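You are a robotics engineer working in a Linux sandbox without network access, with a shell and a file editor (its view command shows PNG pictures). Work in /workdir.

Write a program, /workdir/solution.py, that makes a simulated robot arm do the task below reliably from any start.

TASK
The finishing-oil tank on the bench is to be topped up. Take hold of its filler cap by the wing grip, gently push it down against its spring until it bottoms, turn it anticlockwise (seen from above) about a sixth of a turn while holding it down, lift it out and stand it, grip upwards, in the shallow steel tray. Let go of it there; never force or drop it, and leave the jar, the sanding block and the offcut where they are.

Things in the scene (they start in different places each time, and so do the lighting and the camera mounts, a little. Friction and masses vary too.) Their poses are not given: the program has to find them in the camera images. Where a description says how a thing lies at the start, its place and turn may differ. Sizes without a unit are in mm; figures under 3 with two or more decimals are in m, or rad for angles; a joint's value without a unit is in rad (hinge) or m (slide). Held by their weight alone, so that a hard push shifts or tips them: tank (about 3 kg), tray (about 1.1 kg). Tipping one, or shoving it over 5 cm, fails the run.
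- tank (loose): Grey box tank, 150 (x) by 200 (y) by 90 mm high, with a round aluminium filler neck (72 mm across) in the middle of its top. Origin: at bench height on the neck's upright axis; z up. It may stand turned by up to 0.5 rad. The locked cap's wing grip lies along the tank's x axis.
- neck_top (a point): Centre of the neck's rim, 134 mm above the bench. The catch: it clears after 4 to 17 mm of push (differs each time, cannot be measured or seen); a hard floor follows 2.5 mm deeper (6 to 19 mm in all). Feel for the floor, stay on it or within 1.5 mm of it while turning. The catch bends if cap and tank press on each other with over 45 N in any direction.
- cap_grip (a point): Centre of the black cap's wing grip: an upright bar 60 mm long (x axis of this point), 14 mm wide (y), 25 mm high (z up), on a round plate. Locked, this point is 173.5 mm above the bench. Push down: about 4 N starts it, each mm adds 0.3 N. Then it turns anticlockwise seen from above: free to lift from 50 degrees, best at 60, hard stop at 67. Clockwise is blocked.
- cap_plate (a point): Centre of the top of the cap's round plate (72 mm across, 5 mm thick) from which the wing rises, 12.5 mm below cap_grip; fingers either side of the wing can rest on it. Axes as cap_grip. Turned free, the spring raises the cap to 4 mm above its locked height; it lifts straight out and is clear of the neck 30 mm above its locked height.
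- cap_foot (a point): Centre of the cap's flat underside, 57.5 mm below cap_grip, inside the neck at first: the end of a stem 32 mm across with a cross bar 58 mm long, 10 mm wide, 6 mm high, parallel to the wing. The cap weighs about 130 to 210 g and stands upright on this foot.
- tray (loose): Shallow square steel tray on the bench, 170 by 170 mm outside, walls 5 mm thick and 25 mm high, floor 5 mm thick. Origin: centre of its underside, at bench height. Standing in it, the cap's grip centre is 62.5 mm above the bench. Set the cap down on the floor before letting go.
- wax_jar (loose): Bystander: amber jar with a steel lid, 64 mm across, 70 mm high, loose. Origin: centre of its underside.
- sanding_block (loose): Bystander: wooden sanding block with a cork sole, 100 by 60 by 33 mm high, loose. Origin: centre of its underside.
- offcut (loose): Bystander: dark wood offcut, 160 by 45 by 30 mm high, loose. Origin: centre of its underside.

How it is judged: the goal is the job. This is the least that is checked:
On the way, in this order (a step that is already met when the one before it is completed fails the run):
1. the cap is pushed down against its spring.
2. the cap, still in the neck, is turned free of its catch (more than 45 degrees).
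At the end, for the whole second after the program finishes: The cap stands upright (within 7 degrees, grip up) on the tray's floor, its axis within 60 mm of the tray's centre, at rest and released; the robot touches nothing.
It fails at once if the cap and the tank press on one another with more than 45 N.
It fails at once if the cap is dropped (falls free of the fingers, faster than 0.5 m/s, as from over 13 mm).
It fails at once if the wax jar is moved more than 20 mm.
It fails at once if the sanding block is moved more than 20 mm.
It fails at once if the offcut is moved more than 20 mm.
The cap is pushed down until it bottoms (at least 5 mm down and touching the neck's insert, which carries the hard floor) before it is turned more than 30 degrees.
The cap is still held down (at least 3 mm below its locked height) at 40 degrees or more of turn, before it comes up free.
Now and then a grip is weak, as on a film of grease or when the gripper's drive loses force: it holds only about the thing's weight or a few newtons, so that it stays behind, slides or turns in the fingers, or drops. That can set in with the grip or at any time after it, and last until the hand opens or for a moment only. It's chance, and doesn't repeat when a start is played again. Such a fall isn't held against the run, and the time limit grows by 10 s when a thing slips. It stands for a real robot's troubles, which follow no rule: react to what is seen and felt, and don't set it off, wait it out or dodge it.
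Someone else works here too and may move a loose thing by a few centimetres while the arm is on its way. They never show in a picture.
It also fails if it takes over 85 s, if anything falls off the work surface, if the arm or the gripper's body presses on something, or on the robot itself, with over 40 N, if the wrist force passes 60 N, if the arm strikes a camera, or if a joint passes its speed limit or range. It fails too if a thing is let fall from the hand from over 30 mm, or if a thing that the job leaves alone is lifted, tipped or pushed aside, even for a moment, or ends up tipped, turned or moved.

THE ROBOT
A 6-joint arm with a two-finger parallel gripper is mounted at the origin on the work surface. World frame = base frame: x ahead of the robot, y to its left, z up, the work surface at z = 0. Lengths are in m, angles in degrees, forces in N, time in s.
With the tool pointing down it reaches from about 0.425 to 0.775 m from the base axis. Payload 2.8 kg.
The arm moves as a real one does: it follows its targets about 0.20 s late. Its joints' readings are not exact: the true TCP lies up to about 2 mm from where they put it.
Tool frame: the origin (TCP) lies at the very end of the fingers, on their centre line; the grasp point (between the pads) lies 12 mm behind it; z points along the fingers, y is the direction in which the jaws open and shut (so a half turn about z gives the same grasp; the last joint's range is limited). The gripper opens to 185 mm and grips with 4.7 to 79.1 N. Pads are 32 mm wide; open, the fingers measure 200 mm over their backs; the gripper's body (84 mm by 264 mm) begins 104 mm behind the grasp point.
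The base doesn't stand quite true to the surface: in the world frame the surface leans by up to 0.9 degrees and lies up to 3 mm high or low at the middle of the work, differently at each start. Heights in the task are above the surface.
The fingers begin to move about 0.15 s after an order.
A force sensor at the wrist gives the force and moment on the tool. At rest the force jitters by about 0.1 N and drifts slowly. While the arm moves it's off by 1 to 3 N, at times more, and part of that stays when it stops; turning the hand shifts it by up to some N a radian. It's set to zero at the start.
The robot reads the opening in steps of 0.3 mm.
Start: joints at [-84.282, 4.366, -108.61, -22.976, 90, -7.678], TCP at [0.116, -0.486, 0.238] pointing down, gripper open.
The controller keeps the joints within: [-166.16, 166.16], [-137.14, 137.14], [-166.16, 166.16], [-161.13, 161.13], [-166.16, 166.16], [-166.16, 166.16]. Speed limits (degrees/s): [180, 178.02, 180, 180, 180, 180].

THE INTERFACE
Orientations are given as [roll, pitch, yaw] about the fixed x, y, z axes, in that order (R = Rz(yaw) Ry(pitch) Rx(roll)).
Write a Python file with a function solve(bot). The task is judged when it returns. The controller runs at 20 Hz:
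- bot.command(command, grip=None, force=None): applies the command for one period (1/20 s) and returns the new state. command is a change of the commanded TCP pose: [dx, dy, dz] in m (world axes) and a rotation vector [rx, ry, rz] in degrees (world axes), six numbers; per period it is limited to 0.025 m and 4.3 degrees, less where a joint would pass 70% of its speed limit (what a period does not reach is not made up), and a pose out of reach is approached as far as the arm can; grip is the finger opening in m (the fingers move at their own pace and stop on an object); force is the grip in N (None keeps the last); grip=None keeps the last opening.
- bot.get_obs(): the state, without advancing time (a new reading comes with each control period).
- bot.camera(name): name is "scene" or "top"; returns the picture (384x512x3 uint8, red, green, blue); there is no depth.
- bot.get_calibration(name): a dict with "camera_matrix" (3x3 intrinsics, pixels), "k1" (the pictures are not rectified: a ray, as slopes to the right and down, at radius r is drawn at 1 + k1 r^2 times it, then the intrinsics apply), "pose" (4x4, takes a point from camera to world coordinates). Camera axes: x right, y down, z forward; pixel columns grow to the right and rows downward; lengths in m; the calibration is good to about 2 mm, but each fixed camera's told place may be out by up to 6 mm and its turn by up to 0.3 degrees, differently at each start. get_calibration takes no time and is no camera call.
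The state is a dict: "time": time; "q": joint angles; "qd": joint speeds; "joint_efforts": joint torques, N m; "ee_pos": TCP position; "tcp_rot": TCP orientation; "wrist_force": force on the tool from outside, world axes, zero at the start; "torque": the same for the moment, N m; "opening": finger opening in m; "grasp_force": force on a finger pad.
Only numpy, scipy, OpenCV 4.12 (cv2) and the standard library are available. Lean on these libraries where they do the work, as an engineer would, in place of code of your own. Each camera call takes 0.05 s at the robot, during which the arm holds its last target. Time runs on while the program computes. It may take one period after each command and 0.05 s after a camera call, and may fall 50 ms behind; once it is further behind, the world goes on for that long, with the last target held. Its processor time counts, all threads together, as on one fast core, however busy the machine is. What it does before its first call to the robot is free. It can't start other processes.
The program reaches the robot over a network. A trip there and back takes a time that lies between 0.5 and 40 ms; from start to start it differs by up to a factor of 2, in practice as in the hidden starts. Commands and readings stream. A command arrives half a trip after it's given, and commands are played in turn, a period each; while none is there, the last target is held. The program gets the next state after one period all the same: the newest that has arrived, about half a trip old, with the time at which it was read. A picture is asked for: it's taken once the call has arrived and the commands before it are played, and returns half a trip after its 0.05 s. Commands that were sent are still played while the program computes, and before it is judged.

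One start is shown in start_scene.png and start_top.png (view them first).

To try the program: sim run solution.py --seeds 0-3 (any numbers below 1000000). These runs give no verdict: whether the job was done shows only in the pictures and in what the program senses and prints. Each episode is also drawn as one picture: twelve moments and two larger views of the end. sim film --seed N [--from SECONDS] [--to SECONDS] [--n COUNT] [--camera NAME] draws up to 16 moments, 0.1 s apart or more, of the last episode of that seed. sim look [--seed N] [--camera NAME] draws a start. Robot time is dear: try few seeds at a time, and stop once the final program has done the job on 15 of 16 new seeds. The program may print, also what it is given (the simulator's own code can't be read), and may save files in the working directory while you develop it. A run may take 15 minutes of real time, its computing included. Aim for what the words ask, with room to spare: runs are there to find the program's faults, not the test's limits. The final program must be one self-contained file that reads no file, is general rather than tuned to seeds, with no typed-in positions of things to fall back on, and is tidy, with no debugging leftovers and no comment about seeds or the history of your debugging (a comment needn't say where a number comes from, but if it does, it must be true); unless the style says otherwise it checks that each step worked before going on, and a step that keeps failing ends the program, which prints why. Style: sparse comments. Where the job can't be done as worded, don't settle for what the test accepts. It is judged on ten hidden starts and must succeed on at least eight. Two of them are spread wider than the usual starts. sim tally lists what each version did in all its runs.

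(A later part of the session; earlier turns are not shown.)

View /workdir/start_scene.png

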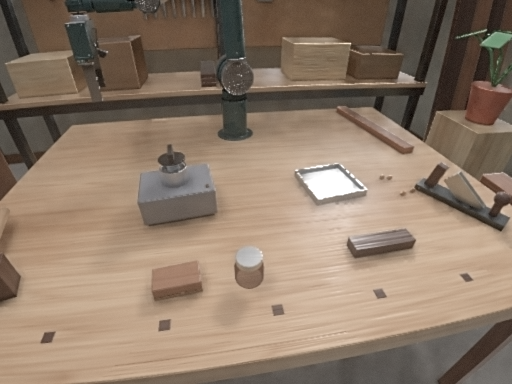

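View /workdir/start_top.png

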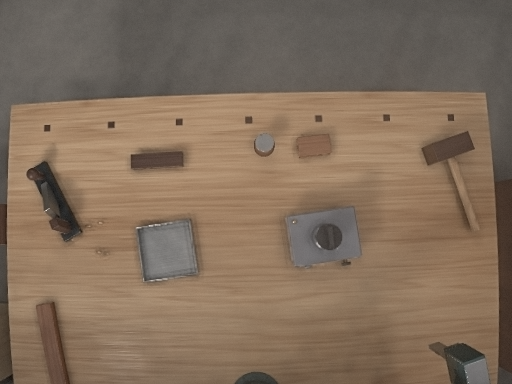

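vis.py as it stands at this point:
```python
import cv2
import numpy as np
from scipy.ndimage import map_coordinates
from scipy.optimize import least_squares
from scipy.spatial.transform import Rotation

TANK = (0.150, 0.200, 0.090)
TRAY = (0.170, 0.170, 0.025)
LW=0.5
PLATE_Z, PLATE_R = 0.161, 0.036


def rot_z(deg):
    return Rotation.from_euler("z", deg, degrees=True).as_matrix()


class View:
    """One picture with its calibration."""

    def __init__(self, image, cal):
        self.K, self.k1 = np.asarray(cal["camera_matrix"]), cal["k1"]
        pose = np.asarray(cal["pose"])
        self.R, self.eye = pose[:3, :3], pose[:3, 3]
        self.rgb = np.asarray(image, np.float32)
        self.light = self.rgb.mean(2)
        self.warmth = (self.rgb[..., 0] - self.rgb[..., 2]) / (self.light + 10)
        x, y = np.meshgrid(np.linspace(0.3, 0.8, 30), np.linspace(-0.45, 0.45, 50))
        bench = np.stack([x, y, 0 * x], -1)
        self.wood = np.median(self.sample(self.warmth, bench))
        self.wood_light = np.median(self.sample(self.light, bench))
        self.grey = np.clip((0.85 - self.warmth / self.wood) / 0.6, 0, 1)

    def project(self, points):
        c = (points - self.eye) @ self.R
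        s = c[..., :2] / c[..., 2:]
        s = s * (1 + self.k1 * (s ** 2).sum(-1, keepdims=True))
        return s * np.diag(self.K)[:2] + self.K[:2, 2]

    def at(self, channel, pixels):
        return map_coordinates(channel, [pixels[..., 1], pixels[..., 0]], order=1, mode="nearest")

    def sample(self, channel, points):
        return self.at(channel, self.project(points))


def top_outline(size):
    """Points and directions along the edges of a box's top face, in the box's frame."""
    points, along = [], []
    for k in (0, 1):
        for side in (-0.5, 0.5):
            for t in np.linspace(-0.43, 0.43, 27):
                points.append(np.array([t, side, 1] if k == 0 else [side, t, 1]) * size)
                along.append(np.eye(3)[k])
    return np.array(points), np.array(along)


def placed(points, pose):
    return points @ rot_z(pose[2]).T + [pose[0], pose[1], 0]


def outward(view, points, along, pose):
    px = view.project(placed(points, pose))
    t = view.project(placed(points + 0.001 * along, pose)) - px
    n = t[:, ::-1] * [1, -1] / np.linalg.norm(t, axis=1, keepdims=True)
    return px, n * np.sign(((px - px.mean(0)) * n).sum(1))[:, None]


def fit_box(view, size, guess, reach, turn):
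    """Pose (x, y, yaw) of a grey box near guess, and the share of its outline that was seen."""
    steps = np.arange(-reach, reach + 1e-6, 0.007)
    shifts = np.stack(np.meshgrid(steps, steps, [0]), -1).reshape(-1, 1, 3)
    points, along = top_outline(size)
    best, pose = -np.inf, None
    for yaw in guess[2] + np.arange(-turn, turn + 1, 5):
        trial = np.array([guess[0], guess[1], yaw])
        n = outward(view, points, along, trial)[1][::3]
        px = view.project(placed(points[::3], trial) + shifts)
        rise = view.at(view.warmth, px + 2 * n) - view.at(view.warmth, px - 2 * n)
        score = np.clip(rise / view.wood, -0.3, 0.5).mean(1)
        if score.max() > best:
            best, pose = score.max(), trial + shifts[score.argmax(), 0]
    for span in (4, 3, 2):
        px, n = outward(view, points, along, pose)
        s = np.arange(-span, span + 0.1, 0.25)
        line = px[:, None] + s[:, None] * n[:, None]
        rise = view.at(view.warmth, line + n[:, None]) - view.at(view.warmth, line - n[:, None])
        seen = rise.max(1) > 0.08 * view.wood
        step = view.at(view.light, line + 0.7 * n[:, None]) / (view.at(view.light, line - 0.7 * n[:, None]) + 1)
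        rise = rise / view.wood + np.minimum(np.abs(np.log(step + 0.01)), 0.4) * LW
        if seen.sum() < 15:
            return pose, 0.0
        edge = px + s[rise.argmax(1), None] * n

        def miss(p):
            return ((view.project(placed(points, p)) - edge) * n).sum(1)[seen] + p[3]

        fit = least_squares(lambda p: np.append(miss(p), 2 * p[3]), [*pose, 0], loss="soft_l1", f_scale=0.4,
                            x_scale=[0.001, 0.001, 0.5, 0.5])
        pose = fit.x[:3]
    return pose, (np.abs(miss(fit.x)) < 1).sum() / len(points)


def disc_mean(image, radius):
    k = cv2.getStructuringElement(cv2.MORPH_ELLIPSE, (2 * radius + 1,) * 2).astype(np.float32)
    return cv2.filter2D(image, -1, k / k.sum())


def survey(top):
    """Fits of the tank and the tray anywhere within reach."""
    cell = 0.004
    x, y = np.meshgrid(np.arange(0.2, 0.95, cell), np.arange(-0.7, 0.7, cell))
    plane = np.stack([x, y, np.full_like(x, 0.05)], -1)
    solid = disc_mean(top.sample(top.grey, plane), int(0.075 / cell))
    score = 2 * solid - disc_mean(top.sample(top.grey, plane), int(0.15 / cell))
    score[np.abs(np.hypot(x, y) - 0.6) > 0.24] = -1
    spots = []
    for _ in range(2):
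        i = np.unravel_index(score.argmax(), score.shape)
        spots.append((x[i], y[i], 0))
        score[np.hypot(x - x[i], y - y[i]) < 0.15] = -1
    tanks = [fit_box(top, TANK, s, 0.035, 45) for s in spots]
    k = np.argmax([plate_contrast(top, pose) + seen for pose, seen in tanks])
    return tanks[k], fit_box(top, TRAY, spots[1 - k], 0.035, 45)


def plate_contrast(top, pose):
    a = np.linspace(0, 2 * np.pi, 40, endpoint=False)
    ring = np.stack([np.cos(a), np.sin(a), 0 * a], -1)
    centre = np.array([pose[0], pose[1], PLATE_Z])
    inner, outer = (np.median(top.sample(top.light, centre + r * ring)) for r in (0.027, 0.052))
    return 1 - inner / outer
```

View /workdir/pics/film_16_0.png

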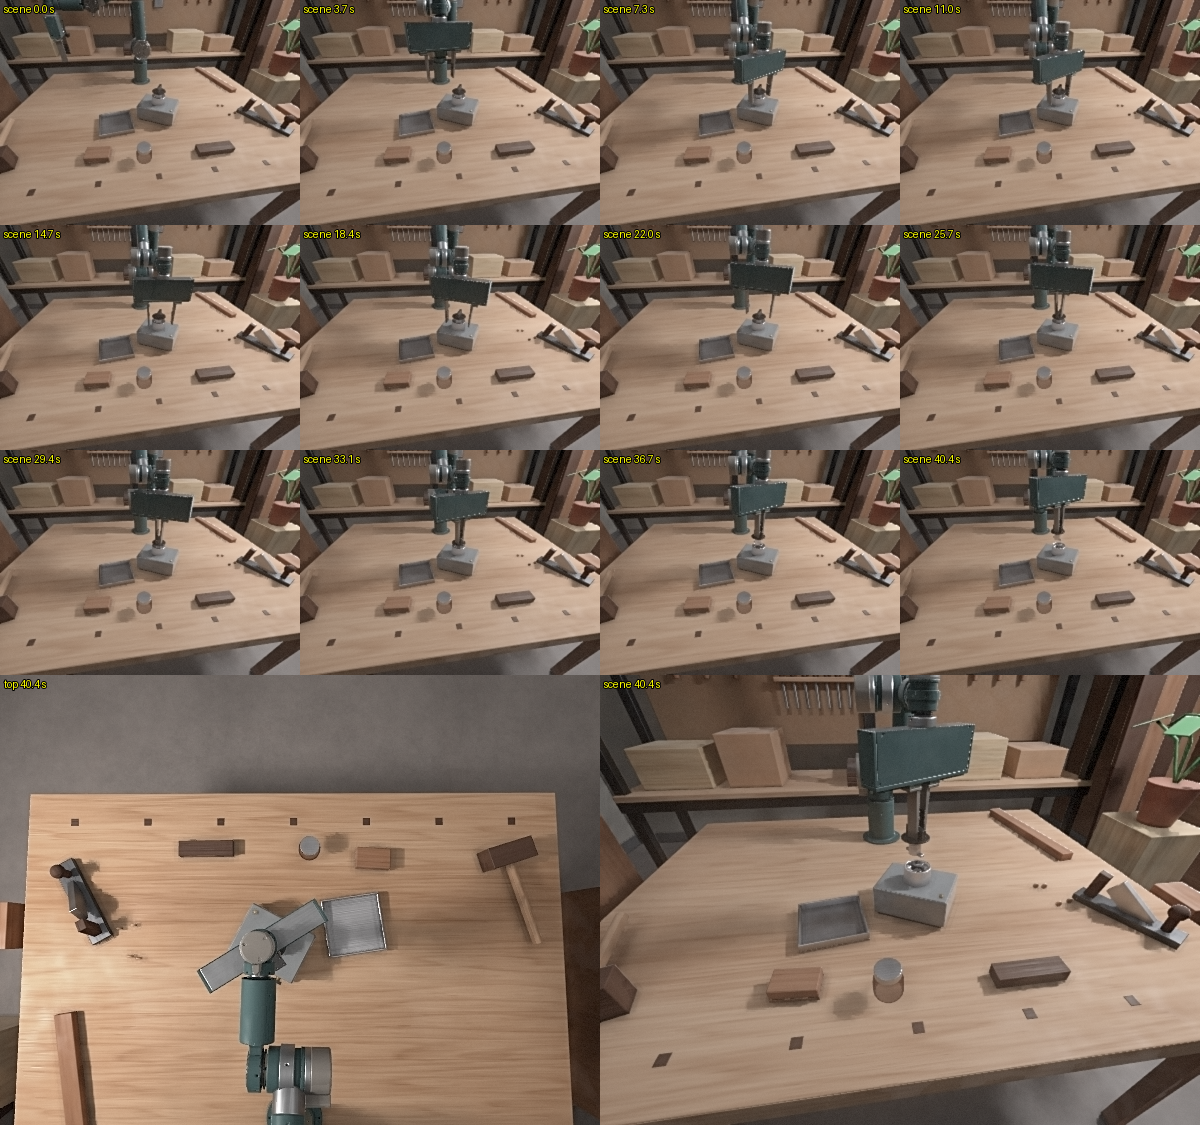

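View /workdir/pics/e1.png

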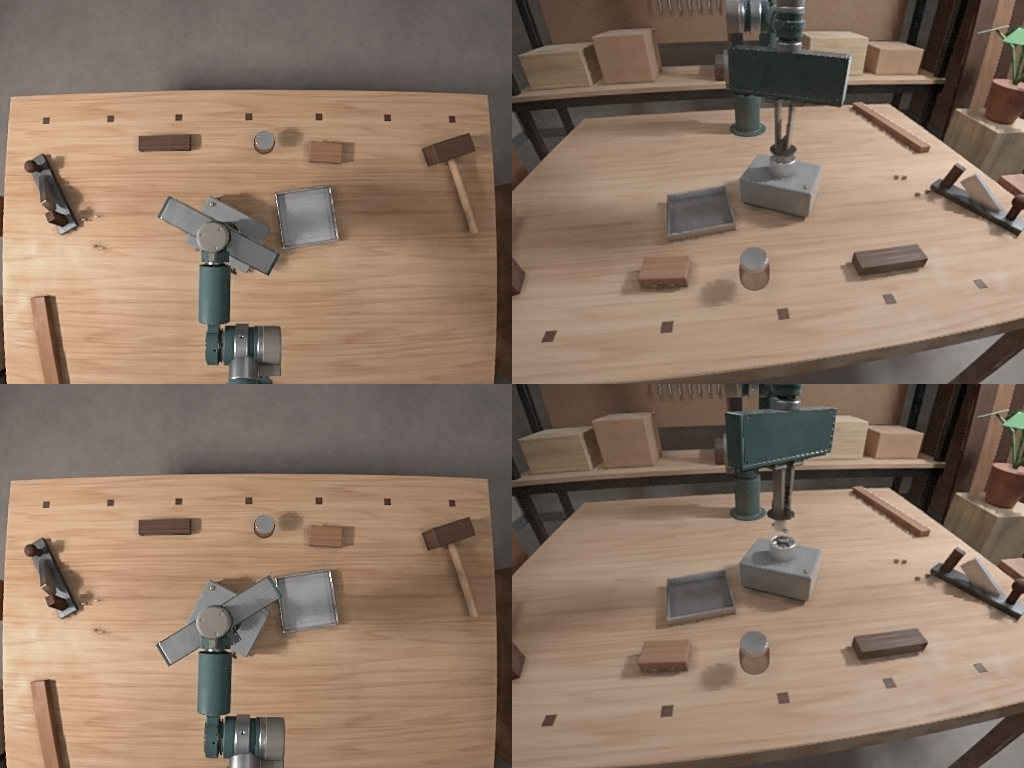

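```bash
cd /workdir; cat > ctl.py <<'E'


class Setback(Exception):
    """A step did not work."""


class Arm:
    """Tracks the commanded pose and removes the wrist sensor's offset."""

    def __init__(self, bot):
        self.bot = bot
        self.obs = bot.get_obs()
        self.yaw = self.obs["tcp_rot"][2]
        self.tares = []
        self.rest(0)

    @property
    def tcp(self):
        return np.array(self.obs["ee_pos"])

    @property
    def heading(self):
        return self.yaw + wrap(self.obs["tcp_rot"][2] - self.yaw, 360)

    @property
    def force(self):
        shift = self.swing * (cis(self.heading) - self.tares[-1][0])
        return self.obs["wrist_force"] - self.zero - [shift.real, shift.imag, 0]

    @property
    def twist(self):
        return self.obs["torque"][2] - self.zero_twist

    def step(self, move=(0, 0, 0), turn=0.0, grip=None, force=None):
        self.obs = self.bot.command([*move, 0, 0, turn], grip, force)
        self.pos = self.pos + move
        self.yaw += turn

    def wait(self, periods, grip=None, force=None):
        for _ in range(periods):
            self.step(grip=grip, force=force)

    def rest(self, periods=7):
        """Settles out of contact and zeroes the sensor, part of whose offset turns with the hand."""
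        self.wait(periods)
        self.pos, self.yaw = self.tcp, self.heading
        readings = []
        for _ in range(3):
            self.step()
            readings.append([*self.obs["wrist_force"], self.obs["torque"][2]])
        mean = np.mean(readings, 0)
        self.zero, self.zero_twist = mean[:3], mean[3]
        self.tares.append((cis(self.yaw), complex(*mean[:2])))
        turns, offsets = (np.array(self.tares) - np.mean(self.tares, 0)).T
        self.swing = np.vdot(turns, offsets) / (np.vdot(turns, turns) + 0.01)

    def go(self, goal, yaw=None, speed=0.3, grip=None, check=None):
        """Moves smoothly, on an arc about the base."""
        yaw = self.yaw if yaw is None else yaw
        a, b = (np.array([np.hypot(p[0], p[1]), np.arctan2(p[1], p[0]), p[2], w])
                for p, w in ((self.pos, self.yaw), (goal, yaw)))
        length = np.linalg.norm((b - a)[:3] * [1, max(a[0], b[0]), 1])
        seconds = max(1.5 * length / speed, np.sqrt(6 * length / 1.0), abs(yaw - self.yaw) / 50, 0.15)
        for u in np.linspace(0, 1, int(seconds / DT) + 2)[1:]:
            r, angle, z, w = a + (b - a) * u * u * (3 - 2 * u)
            self.step([r * np.cos(angle), r * np.sin(angle), z] - self.pos, w - self.yaw, grip)
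            if check:
                check()

    def rise(self, z, **options):
        self.go([*self.pos[:2], max(z, self.pos[2])], **options)

    def halt(self):
        """Takes back the part of the command that the arm has yet to follow."""
        self.step(np.clip(self.tcp - self.pos, -0.014, 0.014))

    def clear_way(self):
        if self.force[2] > 7:
            self.halt()
            raise Setback("the fingers met something on the way down")

    def touch_down(self, lowest, speed, check=None):
        """Lowers until something bears the hand, and returns the height of the contact."""
        while self.tcp[2] > lowest:
            self.step([0, 0, -speed * DT])
            if check:
                check()
            if self.force[2] > 2.7:
                height = self.tcp[2]
                self.step([0, 0, 0.15 * speed])
                self.wait(5)
                if self.force[2] > 1.3:
                    return height
        raise Setback("felt nothing where a surface should be")


class Job:
    def __init__(self, bot):
        self.bot, self.arm = bot, Arm(bot)
        self.bench = 0.0

    def view(self, name, shots=1):
        image = np.mean([self.bot.camera(name) for _ in range(shots)], 0)
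        return View(image, self.bot.get_calibration(name))

    def look(self):
        top, scene = self.view("top", 2), self.view("scene")
        (self.tank, tank_seen), (self.tray, tray_seen) = survey(top)
        if min(tank_seen, tray_seen) < 0.4:
            raise Setback("cannot make out the tank and the tray")
        self.tank[2] = wrap(self.tank[2], 180)
        self.marks = {size: fit_box(scene, size, pose, 0.035, 0)[0]
                      for size, pose in ((TANK, self.tank), (TRAY, self.tray))}
        return top, scene

    def shift(self, size):
        """How far the tank or tray has moved since the last look, as the scene camera sees it."""
        scene, mark = self.view("scene"), self.marks[size]
        fits = [fit_box(scene, size, mark, 0, 0), fit_box(scene, size, mark, 0.077, 20)]
        pose, seen = fits[int(fits[1][1] > fits[0][1] + 0.1)]
        return pose - mark if seen > 0.35 else None

    def stand_aside(self):
        arm = self.arm
        arm.rise(TRAVEL_Z)
        angles = [np.arctan2(p[1], p[0]) for p in (self.tank, self.tray)]
        now = np.arctan2(arm.pos[1], arm.pos[0])
        angle = min(min(angles) - 0.7, max(angles) + 0.7, key=lambda a: abs(a - now))
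        arm.go([0.48 * np.cos(angle), 0.48 * np.sin(angle), TRAVEL_Z],
               np.clip(arm.yaw, np.degrees(angle) - 110, np.degrees(angle) + 110), speed=0.5)
        arm.wait(4)

    def find_axis(self):
        """Gauges the neck between the fingers in two directions."""
        arm, centre = self.arm, self.tank[:2]
        yaws = self.tank[2] + np.array([TURN, 0])
        arm.go([*centre, TRAVEL_Z], yaws[0], speed=0.5, grip=0.15)
        arm.go([*centre, PLATE_Z + 0.04])
        arm.rest()
        moved = self.shift(TANK)
        print("DBG shift", moved)
        if moved is None or np.hypot(*moved[:2]) > 0.008 or abs(moved[2]) > 3:
            raise Setback("the tank has been moved")
        arm.go([*centre, GAUGE_Z], speed=0.07, check=arm.clear_way)
        across, offsets = [rot_z(yaw)[:2, 1] for yaw in yaws], []
        for yaw, direction in zip(yaws, across):
            arm.go([*centre, GAUGE_Z], yaw, grip=0.115)
            arm.rest()
            offsets.append(self.gauge(direction))
            centre = centre + (offsets[-1] - centre @ direction) * direction
            arm.wait(5, grip=0.115)
        self.axis = np.linalg.solve(across, offsets)
        print("DBG axis", self.axis - self.tank[:2])
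        arm.go([*self.axis, PLATE_Z + 0.034], speed=0.15)

    def gauge(self, direction):
        arm = self.arm
        width = arm.obs["opening"]
        while arm.obs["grasp_force"] < 2 and width > 0.05:
            width -= 0.002
            arm.step(grip=width, force=LIGHT_GRIP)
        for _ in range(4):
            arm.wait(4, grip=NECK_D - 0.01)
            gap = arm.obs["opening"] - NECK_D
            print("DBG gauge", gap, arm.force, arm.tcp[:2] @ direction)
            if abs(gap) < 0.0012:
                return arm.tcp[:2] @ direction
            if gap < 0:
                break
            there = arm.tcp[:2] @ direction + np.sign(arm.force[:2] @ direction) * (gap / 2 + 0.0005)
            arm.go(arm.pos + np.append((there - arm.pos[:2] @ direction) * direction, 0), speed=0.03)
            arm.wait(3)
        raise Setback("could not centre the fingers on the neck")

    def take_hold(self, centre, yaw, plate_z):
        """Rests the fingertips on the plate and grips the wing; returns the plate's height."""
        arm = self.arm
        arm.go([*centre, plate_z + 0.034], yaw, grip=0.04)
        arm.rest()
        arm.go([*centre, plate_z + 0.011], yaw, speed=0.04, check=arm.clear_way)
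        for width in np.arange(0.04, 0.021, -0.004):
            arm.step(grip=width, force=LIGHT_GRIP)
        height = arm.touch_down(plate_z - 0.012, 0.007)
        arm.wait(7, grip=0.0)
        arm.wait(5, force=GRIP)
        self.check_grip()
        return height

    def check_grip(self):
        obs = self.arm.obs
        if abs(obs["opening"] - WING_W) > 0.003 or obs["grasp_force"] < GRIP / 2:
            raise Setback("no firm hold on the wing (%.1f mm, %.0f N)" % (obs["opening"] * 1000, obs["grasp_force"]))

    def along_axis(self, dz, turn=0.0):
        """One period of motion that keeps to the neck's axis and yields to side loads."""
        arm = self.arm
        side = arm.force[:2]
        self.line = self.line + 2e-5 * (side - np.clip(side, -2, 2))
        arm.step([*(0.1 * (self.line - arm.tcp[:2])), dz], turn)
        self.check_grip()
        if np.linalg.norm(arm.force) > 32:
            raise Setback("the cap binds in the neck")

    def push_down(self, top):
        """Pushes to the hard floor and returns the force that keeps the cap on it."""
        arm, firm = self.arm, 0
        for _ in range(200):
            depth = top - arm.tcp[2]
            hold = SPRING_START + SPRING_RATE * depth + 7
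            excess = hold - arm.force[2]
            self.along_axis(-np.clip(3e-5 * excess, -0.0002, 0.0002))
            firm = firm + 1 if excess < 2 else 0
            if firm >= 6 or depth > 0.024:
                break
        print("DBG push", depth, arm.force)
        if firm < 6 or self.top - arm.tcp[2] < 0.005:
            raise Setback("did not find the floor (%.1f mm down)" % (depth * 1000))
        return hold

    def turn_free(self, hold):
        arm, floor, rate = self.arm, self.arm.tcp[2], 0.0
        goal = self.tank[2] + TURN
        for _ in range(160):
            rate = min(rate + 0.04, 0.9)
            dz = np.clip(1.5e-5 * (arm.force[2] - hold), -0.0002, 0.0002)
            self.along_axis(dz, min(rate, goal - arm.yaw))
            self.wing = arm.heading
            if goal - arm.heading < 1:
                return
            if abs(arm.twist) > 0.6 or arm.tcp[2] > floor + 0.0015:
                break
        arm.step(turn=np.clip(arm.heading - arm.yaw - 1, -4, 0))
        raise Setback("the cap would not turn past %.0f degrees" % (self.wing - self.tank[2]))

    def lift_out(self):
        arm, rate = self.arm, 0.0
        while arm.tcp[2] < self.top + 0.036:
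            rate = min(rate + 0.0001, 0.0008)
            self.along_axis(rate)
            if arm.force[2] < -12:
                arm.halt()
                raise Setback("the cap does not come free")

    def set_down(self):
        arm = self.arm
        stand = self.top - PLATE_Z + TRAY_FLOOR + PLATE_H
        spot = self.tray[:2] + self.axis - self.tank[:2]
        arm.rise(self.top + 0.06, check=self.check_grip)
        arm.go([*spot, arm.pos[2]], speed=0.25, check=self.check_grip)
        for z in (stand + 0.09, stand + 0.035):
            arm.go([*arm.pos[:2], z], speed=0.15, check=self.check_grip)
            moved = self.shift(TRAY)
            print("DBG tray", moved)
            if moved is not None and np.linalg.norm(spot + moved[:2] - arm.pos[:2]) > 0.008:
                arm.go([*(spot + moved[:2]), z], speed=0.15, check=self.check_grip)
        arm.rest(5)
        height = arm.touch_down(stand - 0.012, 0.012, check=self.check_grip)
        print("DBG down", height - stand, arm.force)
        self.let_go()

    def let_go(self):
        arm = self.arm
        arm.wait(8, grip=0.04, force=LIGHT_GRIP)
        arm.rise(arm.pos[2] + 0.05, speed=0.1)

    def run(self):
        for _ in range(3):
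            try:
                self.look()
                self.find_axis()
                break
            except Setback as e:
                print(e)
                self.stand_aside()
        self.wing = self.tank[2]
        self.top = self.take_hold(self.axis, self.wing, PLATE_Z)
        self.line = self.axis
        self.turn_free(self.push_down(self.top))
        self.lift_out()
        self.set_down()
        self.stand_aside()
        self.look()


def solve(bot):
    job = Job(bot)
    try:
        job.run()
    except Setback as e:
        print("Giving up:", e)
        job.let_go(); job.stand_aside(); job.look()
E
python3 - <<'E'
s=open('vis.py').read()
s=s.replace("LW=0.5\nPLATE_Z, PLATE_R = 0.161, 0.036\n",'''TRAY_FLOOR = 0.005
NECK_D = 0.072
PLATE_Z = 0.161  # top of the locked cap's plate above the bench
PLATE_H = 0.045  # top of the plate above the cap's foot
WING_W = 0.014
SPRING_START, SPRING_RATE = 4.0, 300.0
TURN = 60.0

DT = 0.05
TRAVEL_Z, GAUGE_Z = 0.24, 0.118
LIGHT_GRIP, GRIP = 4.7, 40.0


def wrap(angle, period):
    return (angle + period / 2) % period - period / 2


def cis(deg):
    return np.exp(1j * np.radians(deg))
''').replace("* LW","/ 2")
open('vis.py','w').write(s)
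E
cat > harness.py <<'E'

import pickle as _pk, time as _t, os as _os
np.set_printoptions(precision=4,suppress=True,linewidth=200)
_solve=solve
class _Bot:
    def __init__(s,b): s.b=b; s.log=[]; s.pics=[]
    def command(s,c,grip=None,force=None):
        import sys
        f=sys._getframe(1); names=[]
        while f and len(names)<6: names.append(f.f_code.co_name); f=f.f_back
        if 'HOOK' in globals(): c,grip,force=HOOK(s,names,c,grip,force)
        o=s.b.command(c,grip,force); s.log.append((names,list(c),grip,force,o)); return o
    def camera(s,n):
        im=s.b.camera(n); s.pics.append((s.b.get_obs()['time'],n,im)); return im
    def __getattr__(s,k): return getattr(s.b,k)
def solve(bot):
    b=_Bot(bot)
    try: _solve(b)
    finally:
        name='/workdir/logs/%d.pkl'%(_t.time_ns()//1000%10**11)
        print('log',name)
        _pk.dump(dict(log=b.log,pics=b.pics,cal={n:bot.get_calibration(n) for n in('top','scene')}),open(name,'wb'))
E
mkdir -p logs; cat vis.py ctl.py harness.py > dev.py; sim run dev.py --seeds 1-4
```

```text
seed 1: ran (46.04 s, 0.49 s of it while the program computed)
  peaks (forces smoothed over 0.04 s; joint_speed as a share of its limit): {'wrist_N': 25.99, 'joint_speed': 0.38}
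  printed:
    DBG shift [-0.0001  0.      0.3559]
    DBG gauge 0.00880800000000001 [ 9.2341 -1.8998 -4.3904] -0.6113355602910769
    DBG gauge -0.0008639999999999898 [ 7.1252 -1.7552  0.6977] -0.6162940364141573
    DBG gauge 0.01848000000000001 [ 7.3436 -6.8559 -8.6963] -0.41378109793991025
    DBG gauge -0.0008639999999999898 [ 1.9112 -7.6772 -7.4496] -0.4235197996617693
    DBG axis [ 0.0044 -0.0116]
    DBG push 0.016220783035033243 [-3.0943  1.4131 18.1494]
    DBG tray [-0.0025 -0.0004  0.1402]
    DBG tray [-0.0032 -0.0006 -0.0352]
    DBG down 0.000586468279966515 [-1.5562 -0.6362  9.8861]
    log /workdir/logs/14700837509.pkl
seed 2: ran (44.6 s, 0.38 s of it while the program computed)
  peaks (forces smoothed over 0.04 s; joint_speed as a share of its limit): {'wrist_N': 20.98, 'joint_speed': 0.39}; upsets: ['tray was moved 19 mm at 33.5 s']
  printed:
    DBG shift [0.0001 0.0001 0.1797]
    DBG gauge -0.0008639999999999898 [-5.1001  1.1997  4.6935] -0.12567749632060346
    DBG gauge 0.0013200000000000017 [-7.8566 -6.7638  4.8339] 0.4273876706234602
    DBG gauge -0.0005519999999999969 [-2.2962 -9.4577 -5.9501] 0.426475845119327
    DBG axis [-0.0033  0.    ]
    DBG push 0.01472366355476934 [-3.0474 -1.2001 16.632 ]
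    DBG tray [ 0.0166 -0.0089 -0.155 ]
    DBG tray [ 0.0157 -0.0082  0.0288]
    DBG down -0.003822982441564947 [-1.5966  0.6011  9.8976]
    log /workdir/logs/14699725194.pkl
seed 3: ran (44.75 s, 0.38 s of it while the program computed)
  peaks (forces smoothed over 0.04 s; joint_speed as a share of its limit): {'wrist_N': 20.6, 'joint_speed': 0.38}; upsets: ['tray was moved 25 mm at 32.4 s']
  printed:
    DBG shift [-0.0001 -0.      0.0069]
    DBG gauge 7.200000000000262e-05 [ 8.6207 -3.8951 -5.7477] -0.5560864389283476
    DBG gauge 0.002568000000000001 [ 3.9245 -8.6929 -7.6574] -0.24588871541778498
    DBG gauge -0.0008639999999999898 [ 1.0897 -7.0552 -7.688 ] -0.24774872502617545
    DBG axis [-0.0011 -0.0026]
    DBG push 0.013554399356668245 [-2.7665  1.378  16.1049]
    DBG tray [-0.0121  0.0203 -0.5984]
    DBG tray [-0.0121  0.0205  0.1684]
    DBG down 0.0018783196979122452 [-2.0763 -0.7351 11.0111]
    log /workdir/logs/14696282244.pkl
seed 4: ran (43.58 s, 0.23 s of it while the program computed)
  peaks (forces smoothed over 0.04 s; joint_speed as a share of its limit): {'wrist_N': 21.9, 'joint_speed': 0.39}
  printed:
    DBG shift [ 0.0004 -0.0005 -0.4367]
    DBG gauge 0.002256000000000008 [ 8.9686 -5.1418 -5.1384] -0.14180686258493383
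    DBG gauge 0.0010080000000000089 [ 8.7406 -5.0803 -0.2504] -0.14239616204070732
    DBG gauge -0.0008639999999999898 [ 5.7965  5.9584 -7.0887] 0.3615810794351595
    DBG axis [ 0.0013 -0.0004]
    DBG push 0.016207888686284283 [-3.8456 -0.9522 18.3228]
    DBG tray [ 0.0004 -0.0001 -0.0392]
    DBG tray [0.0001 0.0001 0.1613]
    DBG down -0.0002695909555758616 [-1.263   0.4672  8.4612]
    log /workdir/logs/14694217713.pkl
seed 1 drawn, picture: /workdir/pics/film_20_1.png
seed 2 drawn, picture: /workdir/pics/film_20_2.png
seed 3 drawn, picture: /workdir/pics/film_20_3.png
seed 4 drawn, picture: /workdir/pics/film_20_4.png
4 run
```

View /workdir/pics/film_20_2.png

```bash
cd /workdir; cat > show.py <<'E'
import pickle,sys,numpy as np
np.set_printoptions(precision=1,suppress=True,linewidth=200,floatmode='fixed')
L=pickle.load(open(sys.argv[1],'rb'))['log']
a,b,k=(float(x) for x in sys.argv[2:5])
for i,(n,c,g,f,o) in enumerate(L):
    if a<=o['time']<=b and i%int(k)==0: print('%.2f'%o['time'],'<'.join(x for x in n[1:4]),o['ee_pos']*1000,'%.1f'%o['tcp_rot'][2],o['wrist_force'],'%.2f %.1f %.1f'%(o['torque'][2],o['opening']*1000,o['grasp_force']))
E
python3 show.py logs/14700837509.pkl 6 43 5
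```

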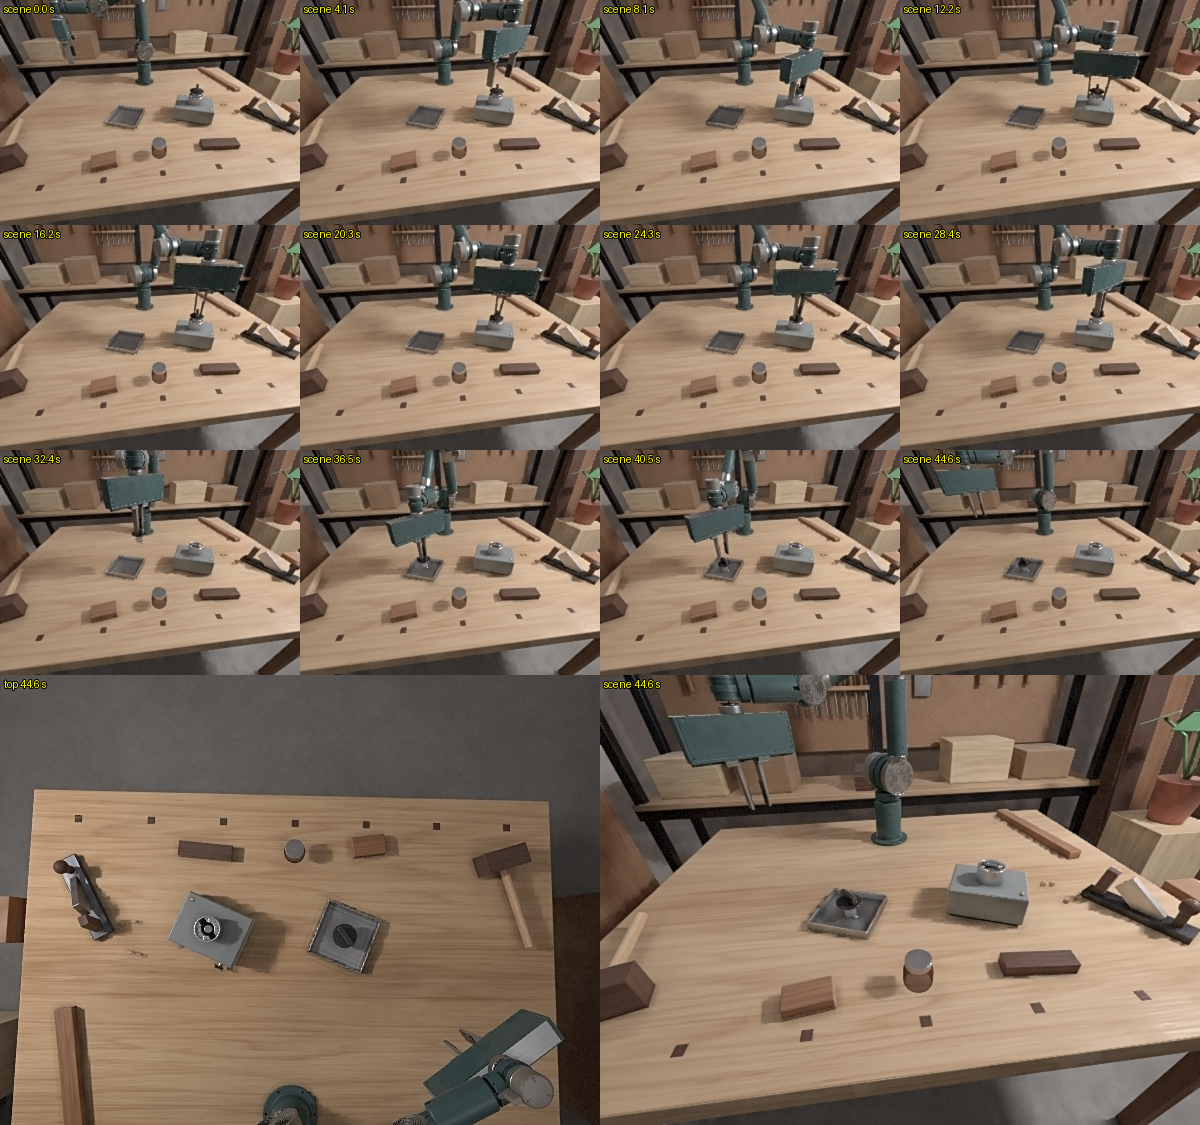

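```text
6.03 go<find_axis<run [ 601.4 -163.3  160.7] 86.1 [-3.2  6.2  0.1] 0.09 150.1 0.0
6.28 go<find_axis<run [ 601.3 -163.1  144.1] 86.1 [-3.4  6.4  0.3] 0.09 150.1 0.0
6.53 go<find_axis<run [ 601.2 -163.0  129.7] 86.2 [-3.1  6.1  0.0] 0.09 150.1 0.0
6.78 go<find_axis<run [ 601.1 -162.9  120.2] 86.2 [-3.5  6.4 -0.1] 0.09 150.1 0.0
7.03 wait<rest<find_axis [ 601.3 -162.9  117.4] 86.1 [-3.4  6.4  0.2] 0.09 139.8 0.0
7.28 wait<rest<find_axis [ 601.3 -162.9  117.2] 86.1 [-3.2  6.2  0.1] 0.08 115.4 0.0
7.53 gauge<find_axis<run [ 601.2 -162.9  117.1] 86.1 [-3.4  6.4  0.1] 0.10 115.1 0.0
7.78 gauge<find_axis<run [ 601.2 -162.9  117.1] 86.1 [-3.3  6.4  0.2] 0.08 108.6 0.0
8.03 gauge<find_axis<run [ 601.2 -162.9  117.0] 86.1 [-3.4  6.4  0.1] 0.09 98.6 0.0
8.28 gauge<find_axis<run [ 601.2 -162.9  117.0] 86.1 [-3.4  6.3  0.1] 0.09 88.6 0.0
8.53 wait<gauge<find_axis [ 601.6 -162.9  117.1] 86.1 [ 5.8  4.4 -4.5] 0.10 81.1 4.7
8.78 go<gauge<find_axis [ 601.7 -162.9  117.1] 86.1 [ 5.8  4.3 -4.4] 0.11 80.8 4.7
9.03 wait<gauge<find_axis [ 604.1 -163.1  117.0] 86.1 [ 5.9  4.1 -1.3] 0.12 76.1 4.7
9.28 wait<gauge<find_axis [ 606.6 -163.3  116.9] 86.1 [ 5.3  4.3 -0.4] 0.11 71.1 4.7
9.53 wait<find_axis<run [ 606.1 -163.1  116.4] 86.1 [-4.0  6.5 -0.7] 0.09 74.3 0.0
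9.78 go<find_axis<run [ 605.7 -162.9  116.0] 85.6 [-3.5  6.2  0.4] 0.11 112.6 0.0
10.03 go<find_axis<run [ 606.2 -163.2  116.6] 78.8 [-2.8  6.4  0.0] 0.11 115.1 0.0
10.28 go<find_axis<run [ 606.1 -163.1  116.6] 64.5 [-1.8  5.8  0.4] 0.10 115.1 0.0
10.53 go<find_axis<run [ 606.1 -163.1  116.6] 47.4 [-1.1  5.8 -0.0] 0.09 115.1 0.0
10.78 go<find_axis<run [ 606.1 -163.1  116.6] 33.2 [-0.6  6.4  0.0] 0.09 115.1 0.0
11.03 wait<rest<find_axis [ 606.1 -163.1  116.6] 27.0 [0.0 5.8 0.1] 0.08 115.1 0.0
11.28 rest<find_axis<run [ 606.3 -163.2  116.9] 26.2 [ 0.1  5.8 -0.0] 0.08 115.1 0.0
11.53 gauge<find_axis<run [ 606.4 -163.2  117.0] 26.1 [ 0.2  5.7 -0.1] 0.09 113.9 0.0
11.78 gauge<find_axis<run [ 606.4 -163.2  117.0] 26.1 [ 0.3  5.7 -0.0] 0.08 104.5 0.0
12.03 gauge<find_axis<run [ 606.4 -163.3  117.2] 26.1 [ 0.4  5.5 -0.1] 0.10 94.5 0.0
12.28 wait<gauge<find_axis [ 606.5 -163.5  117.6] 26.1 [ 7.4 -1.3 -8.7] 0.25 90.5 4.7
12.53 go<gauge<find_axis [ 606.6 -163.7  117.7] 26.1 [ 5.8 -2.3 -8.2] 0.18 90.2 4.7
12.78 go<gauge<find_axis [ 608.7 -167.3  120.1] 26.0 [ 3.3 -3.2 -8.5] 0.08 81.7 4.7
13.03 wait<gauge<find_axis [ 610.8 -171.6  120.2] 26.0 [ 3.5 -3.2 -8.4] 0.10 72.4 4.7
13.28 wait<find_axis<run [ 611.1 -172.2  120.2] 26.0 [ 2.0 -2.0 -7.4] 0.05 71.1 4.7
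13.53 go<find_axis<run [ 611.7 -172.0  120.7] 26.1 [0.5 6.3 0.4] 0.09 89.9 0.0
13.78 go<find_axis<run [ 609.9 -171.2  120.8] 26.2 [ 0.5  5.7 -1.5] 0.09 114.8 0.0
14.03 go<find_axis<run [ 609.1 -173.1  149.4] 26.1 [ 0.1  5.4 -0.4] 0.09 115.1 0.0
14.28 go<find_axis<run [ 607.7 -174.4  182.0] 26.1 [0.0 5.6 1.0] 0.10 115.1 0.0
14.53 wait<rest<take_hold [ 606.4 -174.9  194.4] 26.1 [-0.0  5.9  0.1] 0.10 104.8 0.0
14.78 wait<rest<take_hold [ 606.0 -174.8  195.3] 26.0 [ 0.4  5.7 -0.2] 0.10 59.0 0.0
15.03 go<take_hold<run [ 606.1 -174.9  195.8] 25.9 [ 0.3  5.6 -0.0] 0.09 40.2 0.0
15.28 go<take_hold<run [ 606.8 -175.2  196.4] 25.9 [ 0.1  6.0 -0.1] 0.11 39.9 0.0
15.53 go<take_hold<run [ 606.6 -175.1  188.3] 25.9 [-0.1  6.0  0.1] 0.09 39.9 0.0
15.78 go<take_hold<run [ 606.0 -174.9  177.5] 25.9 [ 0.3  5.8 -0.6] 0.10 39.9 0.0
16.02 take_hold<run<solve [ 605.9 -174.9  173.2] 26.0 [0.0 5.7 0.1] 0.10 39.9 0.0
16.27 touch_down<take_hold<run [ 606.1 -174.9  172.7] 26.0 [0.2 5.8 0.2] 0.09 25.0 0.0
16.52 touch_down<take_hold<run [ 606.0 -174.9  171.0] 26.0 [ 0.1  5.7 -0.1] 0.09 24.0 0.0
16.77 touch_down<take_hold<run [ 606.0 -174.9  169.2] 26.0 [0.3 5.6 0.1] 0.08 24.0 0.0
17.02 touch_down<take_hold<run [ 606.0 -174.9  167.5] 26.0 [0.1 5.6 0.2] 0.10 24.0 0.0
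17.27 touch_down<take_hold<run [ 606.0 -174.9  165.7] 26.0 [0.1 5.7 0.2] 0.09 24.0 0.0
17.52 touch_down<take_hold<run [ 606.0 -174.9  163.9] 26.0 [0.4 5.6 0.2] 0.09 24.0 0.0
17.77 touch_down<take_hold<run [ 606.0 -174.9  162.2] 26.0 [0.1 5.8 0.1] 0.09 24.0 0.0
18.02 wait<touch_down<take_hold [ 606.3 -175.1  161.2] 26.0 [-0.5  6.2  3.5] 0.09 24.0 1.7
18.27 wait<take_hold<run [ 606.3 -175.0  161.1] 26.0 [-0.4  5.9  3.5] 0.09 24.0 1.7
18.52 wait<take_hold<run [ 606.3 -175.1  161.1] 26.0 [0.2 5.4 3.7] 0.09 14.0 6.5
18.77 wait<take_hold<run [ 606.3 -175.0  161.1] 26.0 [0.2 5.4 3.5] 0.09 13.7 40.6
19.02 along_axis<push_down<run [ 606.3 -175.0  161.1] 26.0 [0.2 5.4 3.6] 0.09 13.7 40.6
19.27 along_axis<push_down<run [ 605.3 -174.6  159.7] 26.0 [1.6 5.2 3.9] 0.09 13.7 40.6
19.52 along_axis<push_down<run [ 605.3 -174.6  158.4] 26.0 [-0.8  5.8  4.2] 0.09 13.7 40.9
19.77 along_axis<push_down<run [ 605.8 -174.8  157.7] 26.0 [-0.8  5.8  4.4] 0.07 13.7 40.9
20.02 along_axis<push_down<run [ 606.1 -174.9  156.8] 26.0 [-1.0  6.1  4.6] 0.10 13.7 40.9
20.27 along_axis<push_down<run [ 606.0 -174.9  155.9] 26.0 [-0.9  6.2  5.1] 0.09 13.7 40.9
20.52 along_axis<push_down<run [ 606.0 -174.9  155.0] 26.0 [-0.6  6.0  5.4] 0.09 13.7 40.9
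20.77 along_axis<push_down<run [ 606.0 -174.9  154.1] 26.0 [-0.7  5.8  5.8] 0.10 13.7 40.9
21.02 along_axis<push_down<run [ 606.0 -174.9  153.2] 26.0 [-0.5  5.7  6.0] 0.09 13.7 40.9
21.27 along_axis<push_down<run [ 605.9 -174.9  152.3] 26.0 [-0.5  5.8  6.2] 0.09 13.7 40.9
21.52 along_axis<push_down<run [ 605.9 -174.9  151.4] 26.0 [-0.7  5.8  6.6] 0.10 13.7 41.0
21.77 along_axis<push_down<run [ 605.9 -174.9  150.5] 26.0 [-0.6  5.7  6.8] 0.09 13.7 41.0
22.02 along_axis<push_down<run [ 605.9 -174.9  149.5] 26.0 [-0.9  5.7  7.1] 0.10 13.7 41.0
22.27 along_axis<push_down<run [ 605.9 -174.9  148.6] 26.0 [-0.7  5.5  7.5] 0.09 13.7 41.1
22.52 along_axis<push_down<run [ 605.9 -174.9  147.6] 26.0 [-1.1  5.5  7.8] 0.10 13.7 41.1
22.77 along_axis<push_down<run [ 605.8 -174.9  146.7] 26.0 [-1.0  5.8  8.0] 0.09 13.7 41.1
23.02 along_axis<push_down<run [ 605.9 -174.9  145.8] 26.0 [-1.4  5.8  8.4] 0.10 13.7 41.2
23.27 along_axis<push_down<run [ 606.0 -175.0  145.1] 26.0 [-2.2  6.4 11.1] 0.09 13.7 41.5
23.52 along_axis<push_down<run [ 606.5 -175.1  145.1] 26.0 [-2.5  6.8 14.2] 0.08 13.7 41.9
23.77 along_axis<push_down<run [ 606.6 -175.2  145.1] 26.0 [-2.9  7.2 17.4] 0.07 13.7 42.3
24.02 along_axis<turn_free<run [ 606.7 -175.2  145.0] 26.0 [-4.0  7.8 22.4] 0.06 13.7 42.9
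24.27 along_axis<turn_free<run [ 606.7 -175.2  145.0] 26.5 [-2.7  8.2 26.1] 0.02 13.7 42.9
24.52 along_axis<turn_free<run [ 606.3 -175.0  145.1] 28.2 [ 3.6  7.1 18.6] 0.07 13.7 41.4
24.77 along_axis<turn_free<run [ 605.6 -174.6  145.1] 30.8 [ 2.7  7.5 18.1] 0.06 13.7 41.4
25.02 along_axis<turn_free<run [ 605.2 -174.5  145.1] 34.4 [ 0.4  8.1 18.7] 0.04 13.7 41.6
25.27 along_axis<turn_free<run [ 605.1 -174.5  145.1] 38.7 [-0.6  8.4 18.6] 0.06 13.7 41.5
25.52 along_axis<turn_free<run [ 605.1 -174.5  145.1] 43.2 [-0.8  8.2 17.9] 0.06 13.7 41.3
25.77 along_axis<turn_free<run [ 605.1 -174.5  145.1] 47.7 [-1.1  8.5 17.9] 0.06 13.7 41.2
26.02 along_axis<turn_free<run [ 605.1 -174.5  145.1] 52.2 [-0.9  8.2 17.7] 0.05 13.7 41.0
26.27 along_axis<turn_free<run [ 605.1 -174.5  145.1] 56.7 [-0.7  8.0 17.6] 0.07 13.7 40.9
26.52 along_axis<turn_free<run [ 605.1 -174.4  145.1] 61.2 [-1.3  8.0 17.5] 0.06 13.7 40.8
26.77 along_axis<turn_free<run [ 605.1 -174.4  145.1] 65.7 [-1.2  8.0 19.2] 0.07 13.7 40.8
27.02 along_axis<turn_free<run [ 605.0 -174.4  145.1] 70.2 [-1.4  8.6 21.4] 0.05 13.7 40.8
27.27 along_axis<turn_free<run [ 604.9 -174.4  145.0] 74.7 [-1.3  8.2 18.3] 0.06 13.7 40.7
27.52 along_axis<turn_free<run [ 604.9 -174.3  145.1] 79.2 [-2.0  7.6 16.8] 0.06 13.7 40.6
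27.77 along_axis<turn_free<run [ 604.8 -174.3  145.1] 83.6 [-2.6  7.6 14.8] 0.06 13.7 40.6
28.02 along_axis<lift_out<run [ 604.8 -174.3  145.1] 85.6 [-2.4  7.5 12.3] 0.06 13.7 40.6
28.27 along_axis<lift_out<run [ 604.6 -174.3  145.2] 85.8 [-1.3  5.9  8.3] 0.08 13.7 40.6
28.52 along_axis<lift_out<run [ 604.5 -174.3  145.8] 85.9 [-1.3  5.7  7.9] 0.09 13.7 40.7
28.77 along_axis<lift_out<run [ 604.6 -174.4  149.0] 85.8 [-2.0  6.0  7.2] 0.07 13.7 40.6
29.02 along_axis<lift_out<run [ 604.7 -174.4  152.6] 85.9 [-2.3  6.6  6.1] 0.08 13.7 40.6
29.27 along_axis<lift_out<run [ 604.9 -174.4  156.1] 85.9 [-2.8  6.8  4.9] 0.09 13.7 40.5
29.52 along_axis<lift_out<run [ 605.7 -174.4  162.6] 85.9 [-4.2  6.3  2.8] 0.09 13.7 40.6
29.77 along_axis<lift_out<run [ 606.1 -173.9  167.8] 86.0 [-3.9  6.4 -1.8] 0.08 13.7 40.5
30.02 along_axis<lift_out<run [ 606.6 -174.1  173.2] 86.0 [-3.3  6.1 -1.6] 0.10 13.7 40.5
30.27 along_axis<lift_out<run [ 606.3 -174.0  177.5] 86.1 [-3.2  6.3 -1.8] 0.09 13.7 40.5
30.52 along_axis<lift_out<run [ 606.0 -173.9  181.6] 86.1 [-3.3  6.2 -1.8] 0.10 13.7 40.5
30.77 along_axis<lift_out<run [ 605.7 -174.0  185.6] 86.1 [-3.8  6.5 -1.7] 0.08 13.7 40.5
31.02 along_axis<lift_out<run [ 605.2 -175.3  189.6] 86.0 [-3.5  6.1 -2.1] 0.08 13.7 40.5
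31.27 along_axis<lift_out<run [ 605.1 -175.6  193.6] 86.0 [-3.1  6.1 -1.5] 0.08 13.7 40.5
31.52 along_axis<lift_out<run [ 605.1 -175.5  197.6] 86.0 [-3.3  6.5 -2.0] 0.09 13.7 40.5
31.77 go<rise<set_down [ 604.8 -175.4  202.8] 86.0 [-3.3  6.1 -2.3] 0.09 13.7 40.5
32.02 go<set_down<run [ 605.7 -175.8  218.5] 86.0 [-3.5  6.1 -1.3] 0.08 13.7 40.5
32.27 go<set_down<run [ 606.3 -170.6  221.5] 85.9 [-3.7  5.6 -1.7] 0.08 13.7 40.5
32.52 go<set_down<run [ 611.9 -149.3  223.3] 86.0 [-3.2  5.7 -1.8] 0.08 13.7 40.5
32.77 go<set_down<run [ 616.8 -113.0  222.6] 86.0 [-3.9  6.4 -1.6] 0.09 13.7 40.5
33.02 go<set_down<run [620.8 -65.7 221.9] 86.0 [-3.8  6.6 -1.0] 0.10 13.7 40.5
33.27 go<set_down<run [621.5 -10.5 221.9] 86.0 [-2.6  5.7 -0.8] 0.10 13.7 40.5
33.52 go<set_down<run [616.8  48.5 221.9] 86.1 [-4.5  6.8 -1.8] 0.09 13.7 40.5
33.77 go<set_down<run [606.3 107.4 221.9] 86.1 [-2.8  6.5 -2.2] 0.08 13.7 40.5
34.02 go<set_down<run [591.1 161.9 221.9] 86.1 [-3.7  5.4 -2.0] 0.09 13.7 40.5
34.27 go<set_down<run [573.6 208.7 222.0] 86.1 [-4.0  6.2 -1.4] 0.09 13.7 40.5
34.52 go<set_down<run [557.3 244.5 222.0] 86.1 [-3.0  6.9 -1.6] 0.09 13.7 40.5
34.77 go<set_down<run [545.3 267.4 222.0] 86.0 [-3.7  6.2 -1.8] 0.09 13.7 40.5
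35.02 go<set_down<run [540.9 275.9 221.6] 86.0 [-3.6  6.0 -1.4] 0.09 13.7 40.5
35.27 go<set_down<run [540.8 276.8 205.9] 86.0 [-3.7  6.5 -1.4] 0.10 13.7 40.5
35.52 go<set_down<run [540.4 276.7 172.6] 86.0 [-2.9  6.1 -1.1] 0.09 13.7 40.5
35.89 go<set_down<run [539.9 276.6 143.1] 86.0 [-3.6  6.3 -1.7] 0.10 13.7 40.5
36.14 go<set_down<run [540.9 277.4 131.3] 86.0 [-3.4  6.4 -0.6] 0.09 13.7 40.5
36.39 go<set_down<run [539.7 277.0 100.6] 86.0 [-2.8  5.2 -1.7] 0.08 13.7 40.5
36.76 wait<rest<set_down [540.2 277.1  87.0] 86.0 [-3.4  6.2 -1.4] 0.09 13.7 40.5
37.01 touch_down<set_down<run [540.1 277.1  86.4] 86.0 [-3.5  6.1 -1.3] 0.09 13.7 40.5
37.26 touch_down<set_down<run [540.0 277.0  84.2] 86.0 [-3.6  6.5 -1.5] 0.09 13.7 40.5
37.51 touch_down<set_down<run [539.9 277.0  81.1] 86.0 [-3.2  6.2 -1.4] 0.08 13.7 40.5
37.76 touch_down<set_down<run [539.9 277.0  78.2] 86.0 [-3.1  6.2 -1.7] 0.10 13.7 40.5
38.01 touch_down<set_down<run [539.9 277.0  75.2] 86.0 [-3.3  6.3 -1.7] 0.08 13.7 40.5
38.26 touch_down<set_down<run [539.9 277.0  72.1] 86.0 [-3.0  6.3 -1.6] 0.08 13.7 40.5
38.51 touch_down<set_down<run [539.9 277.0  69.2] 86.0 [-3.2  6.2 -1.6] 0.09 13.7 40.5
38.76 touch_down<set_down<run [539.9 277.1  66.2] 86.0 [-3.2  6.2 -1.1] 0.09 13.7 40.5
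39.01 touch_down<set_down<run [539.9 277.2  63.2] 86.0 [-3.5  6.5 -1.4] 0.09 13.7 40.5
39.26 touch_down<set_down<run [539.9 277.1  60.2] 86.0 [-3.5  6.6 -1.3] 0.09 13.7 40.5
39.51 touch_down<set_down<run [539.9 277.1  57.2] 86.0 [-3.4  6.2 -1.4] 0.08 13.7 40.5
39.76 touch_down<set_down<run [539.8 277.1  54.1] 86.0 [-3.4  6.5 -1.3] 0.09 13.7 40.5
40.01 touch_down<set_down<run [539.8 277.1  51.2] 86.0 [-3.5  6.2 -1.8] 0.09 13.7 40.5
40.26 wait<touch_down<set_down [541.0 277.6  50.8] 86.0 [-5.1  5.7  8.5] 0.11 13.7 40.7
40.51 wait<let_go<set_down [541.0 277.5  50.8] 86.0 [-3.5  6.0  6.7] 0.09 14.0 6.9
40.76 wait<let_go<set_down [541.1 277.6  50.9] 86.0 [-1.1  6.2  9.5] 0.09 39.0 4.5
41.01 go<rise<let_go [540.7 277.5  51.0] 86.0 [-2.0  7.1  3.1] 0.08 39.9 1.4
41.26 go<rise<let_go [537.6 276.3  63.5] 86.0 [-3.2  6.0 -0.1] 0.10 39.9 0.0
41.51 go<rise<let_go [540.0 277.2  88.1] 86.0 [-3.0  6.0  0.6] 0.09 39.9 0.0
41.76 go<rise<stand_aside [539.6 277.0  99.9] 86.0 [-3.5  6.2 -0.1] 0.09 39.9 0.0
42.01 go<rise<stand_aside [539.1 276.9 125.2] 86.0 [-3.5  6.5 -0.3] 0.08 39.9 0.0
42.26 go<rise<stand_aside [540.1 277.2 174.7] 86.0 [-2.7  6.6  0.9] 0.09 39.9 0.0
42.51 go<rise<stand_aside [540.7 277.5 221.3] 86.0 [-2.7  6.0  1.4] 0.09 39.9 0.0
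42.76 go<stand_aside<run [538.1 278.9 237.5] 85.9 [-2.9  5.2 -0.4] 0.10 39.9 0.0
```

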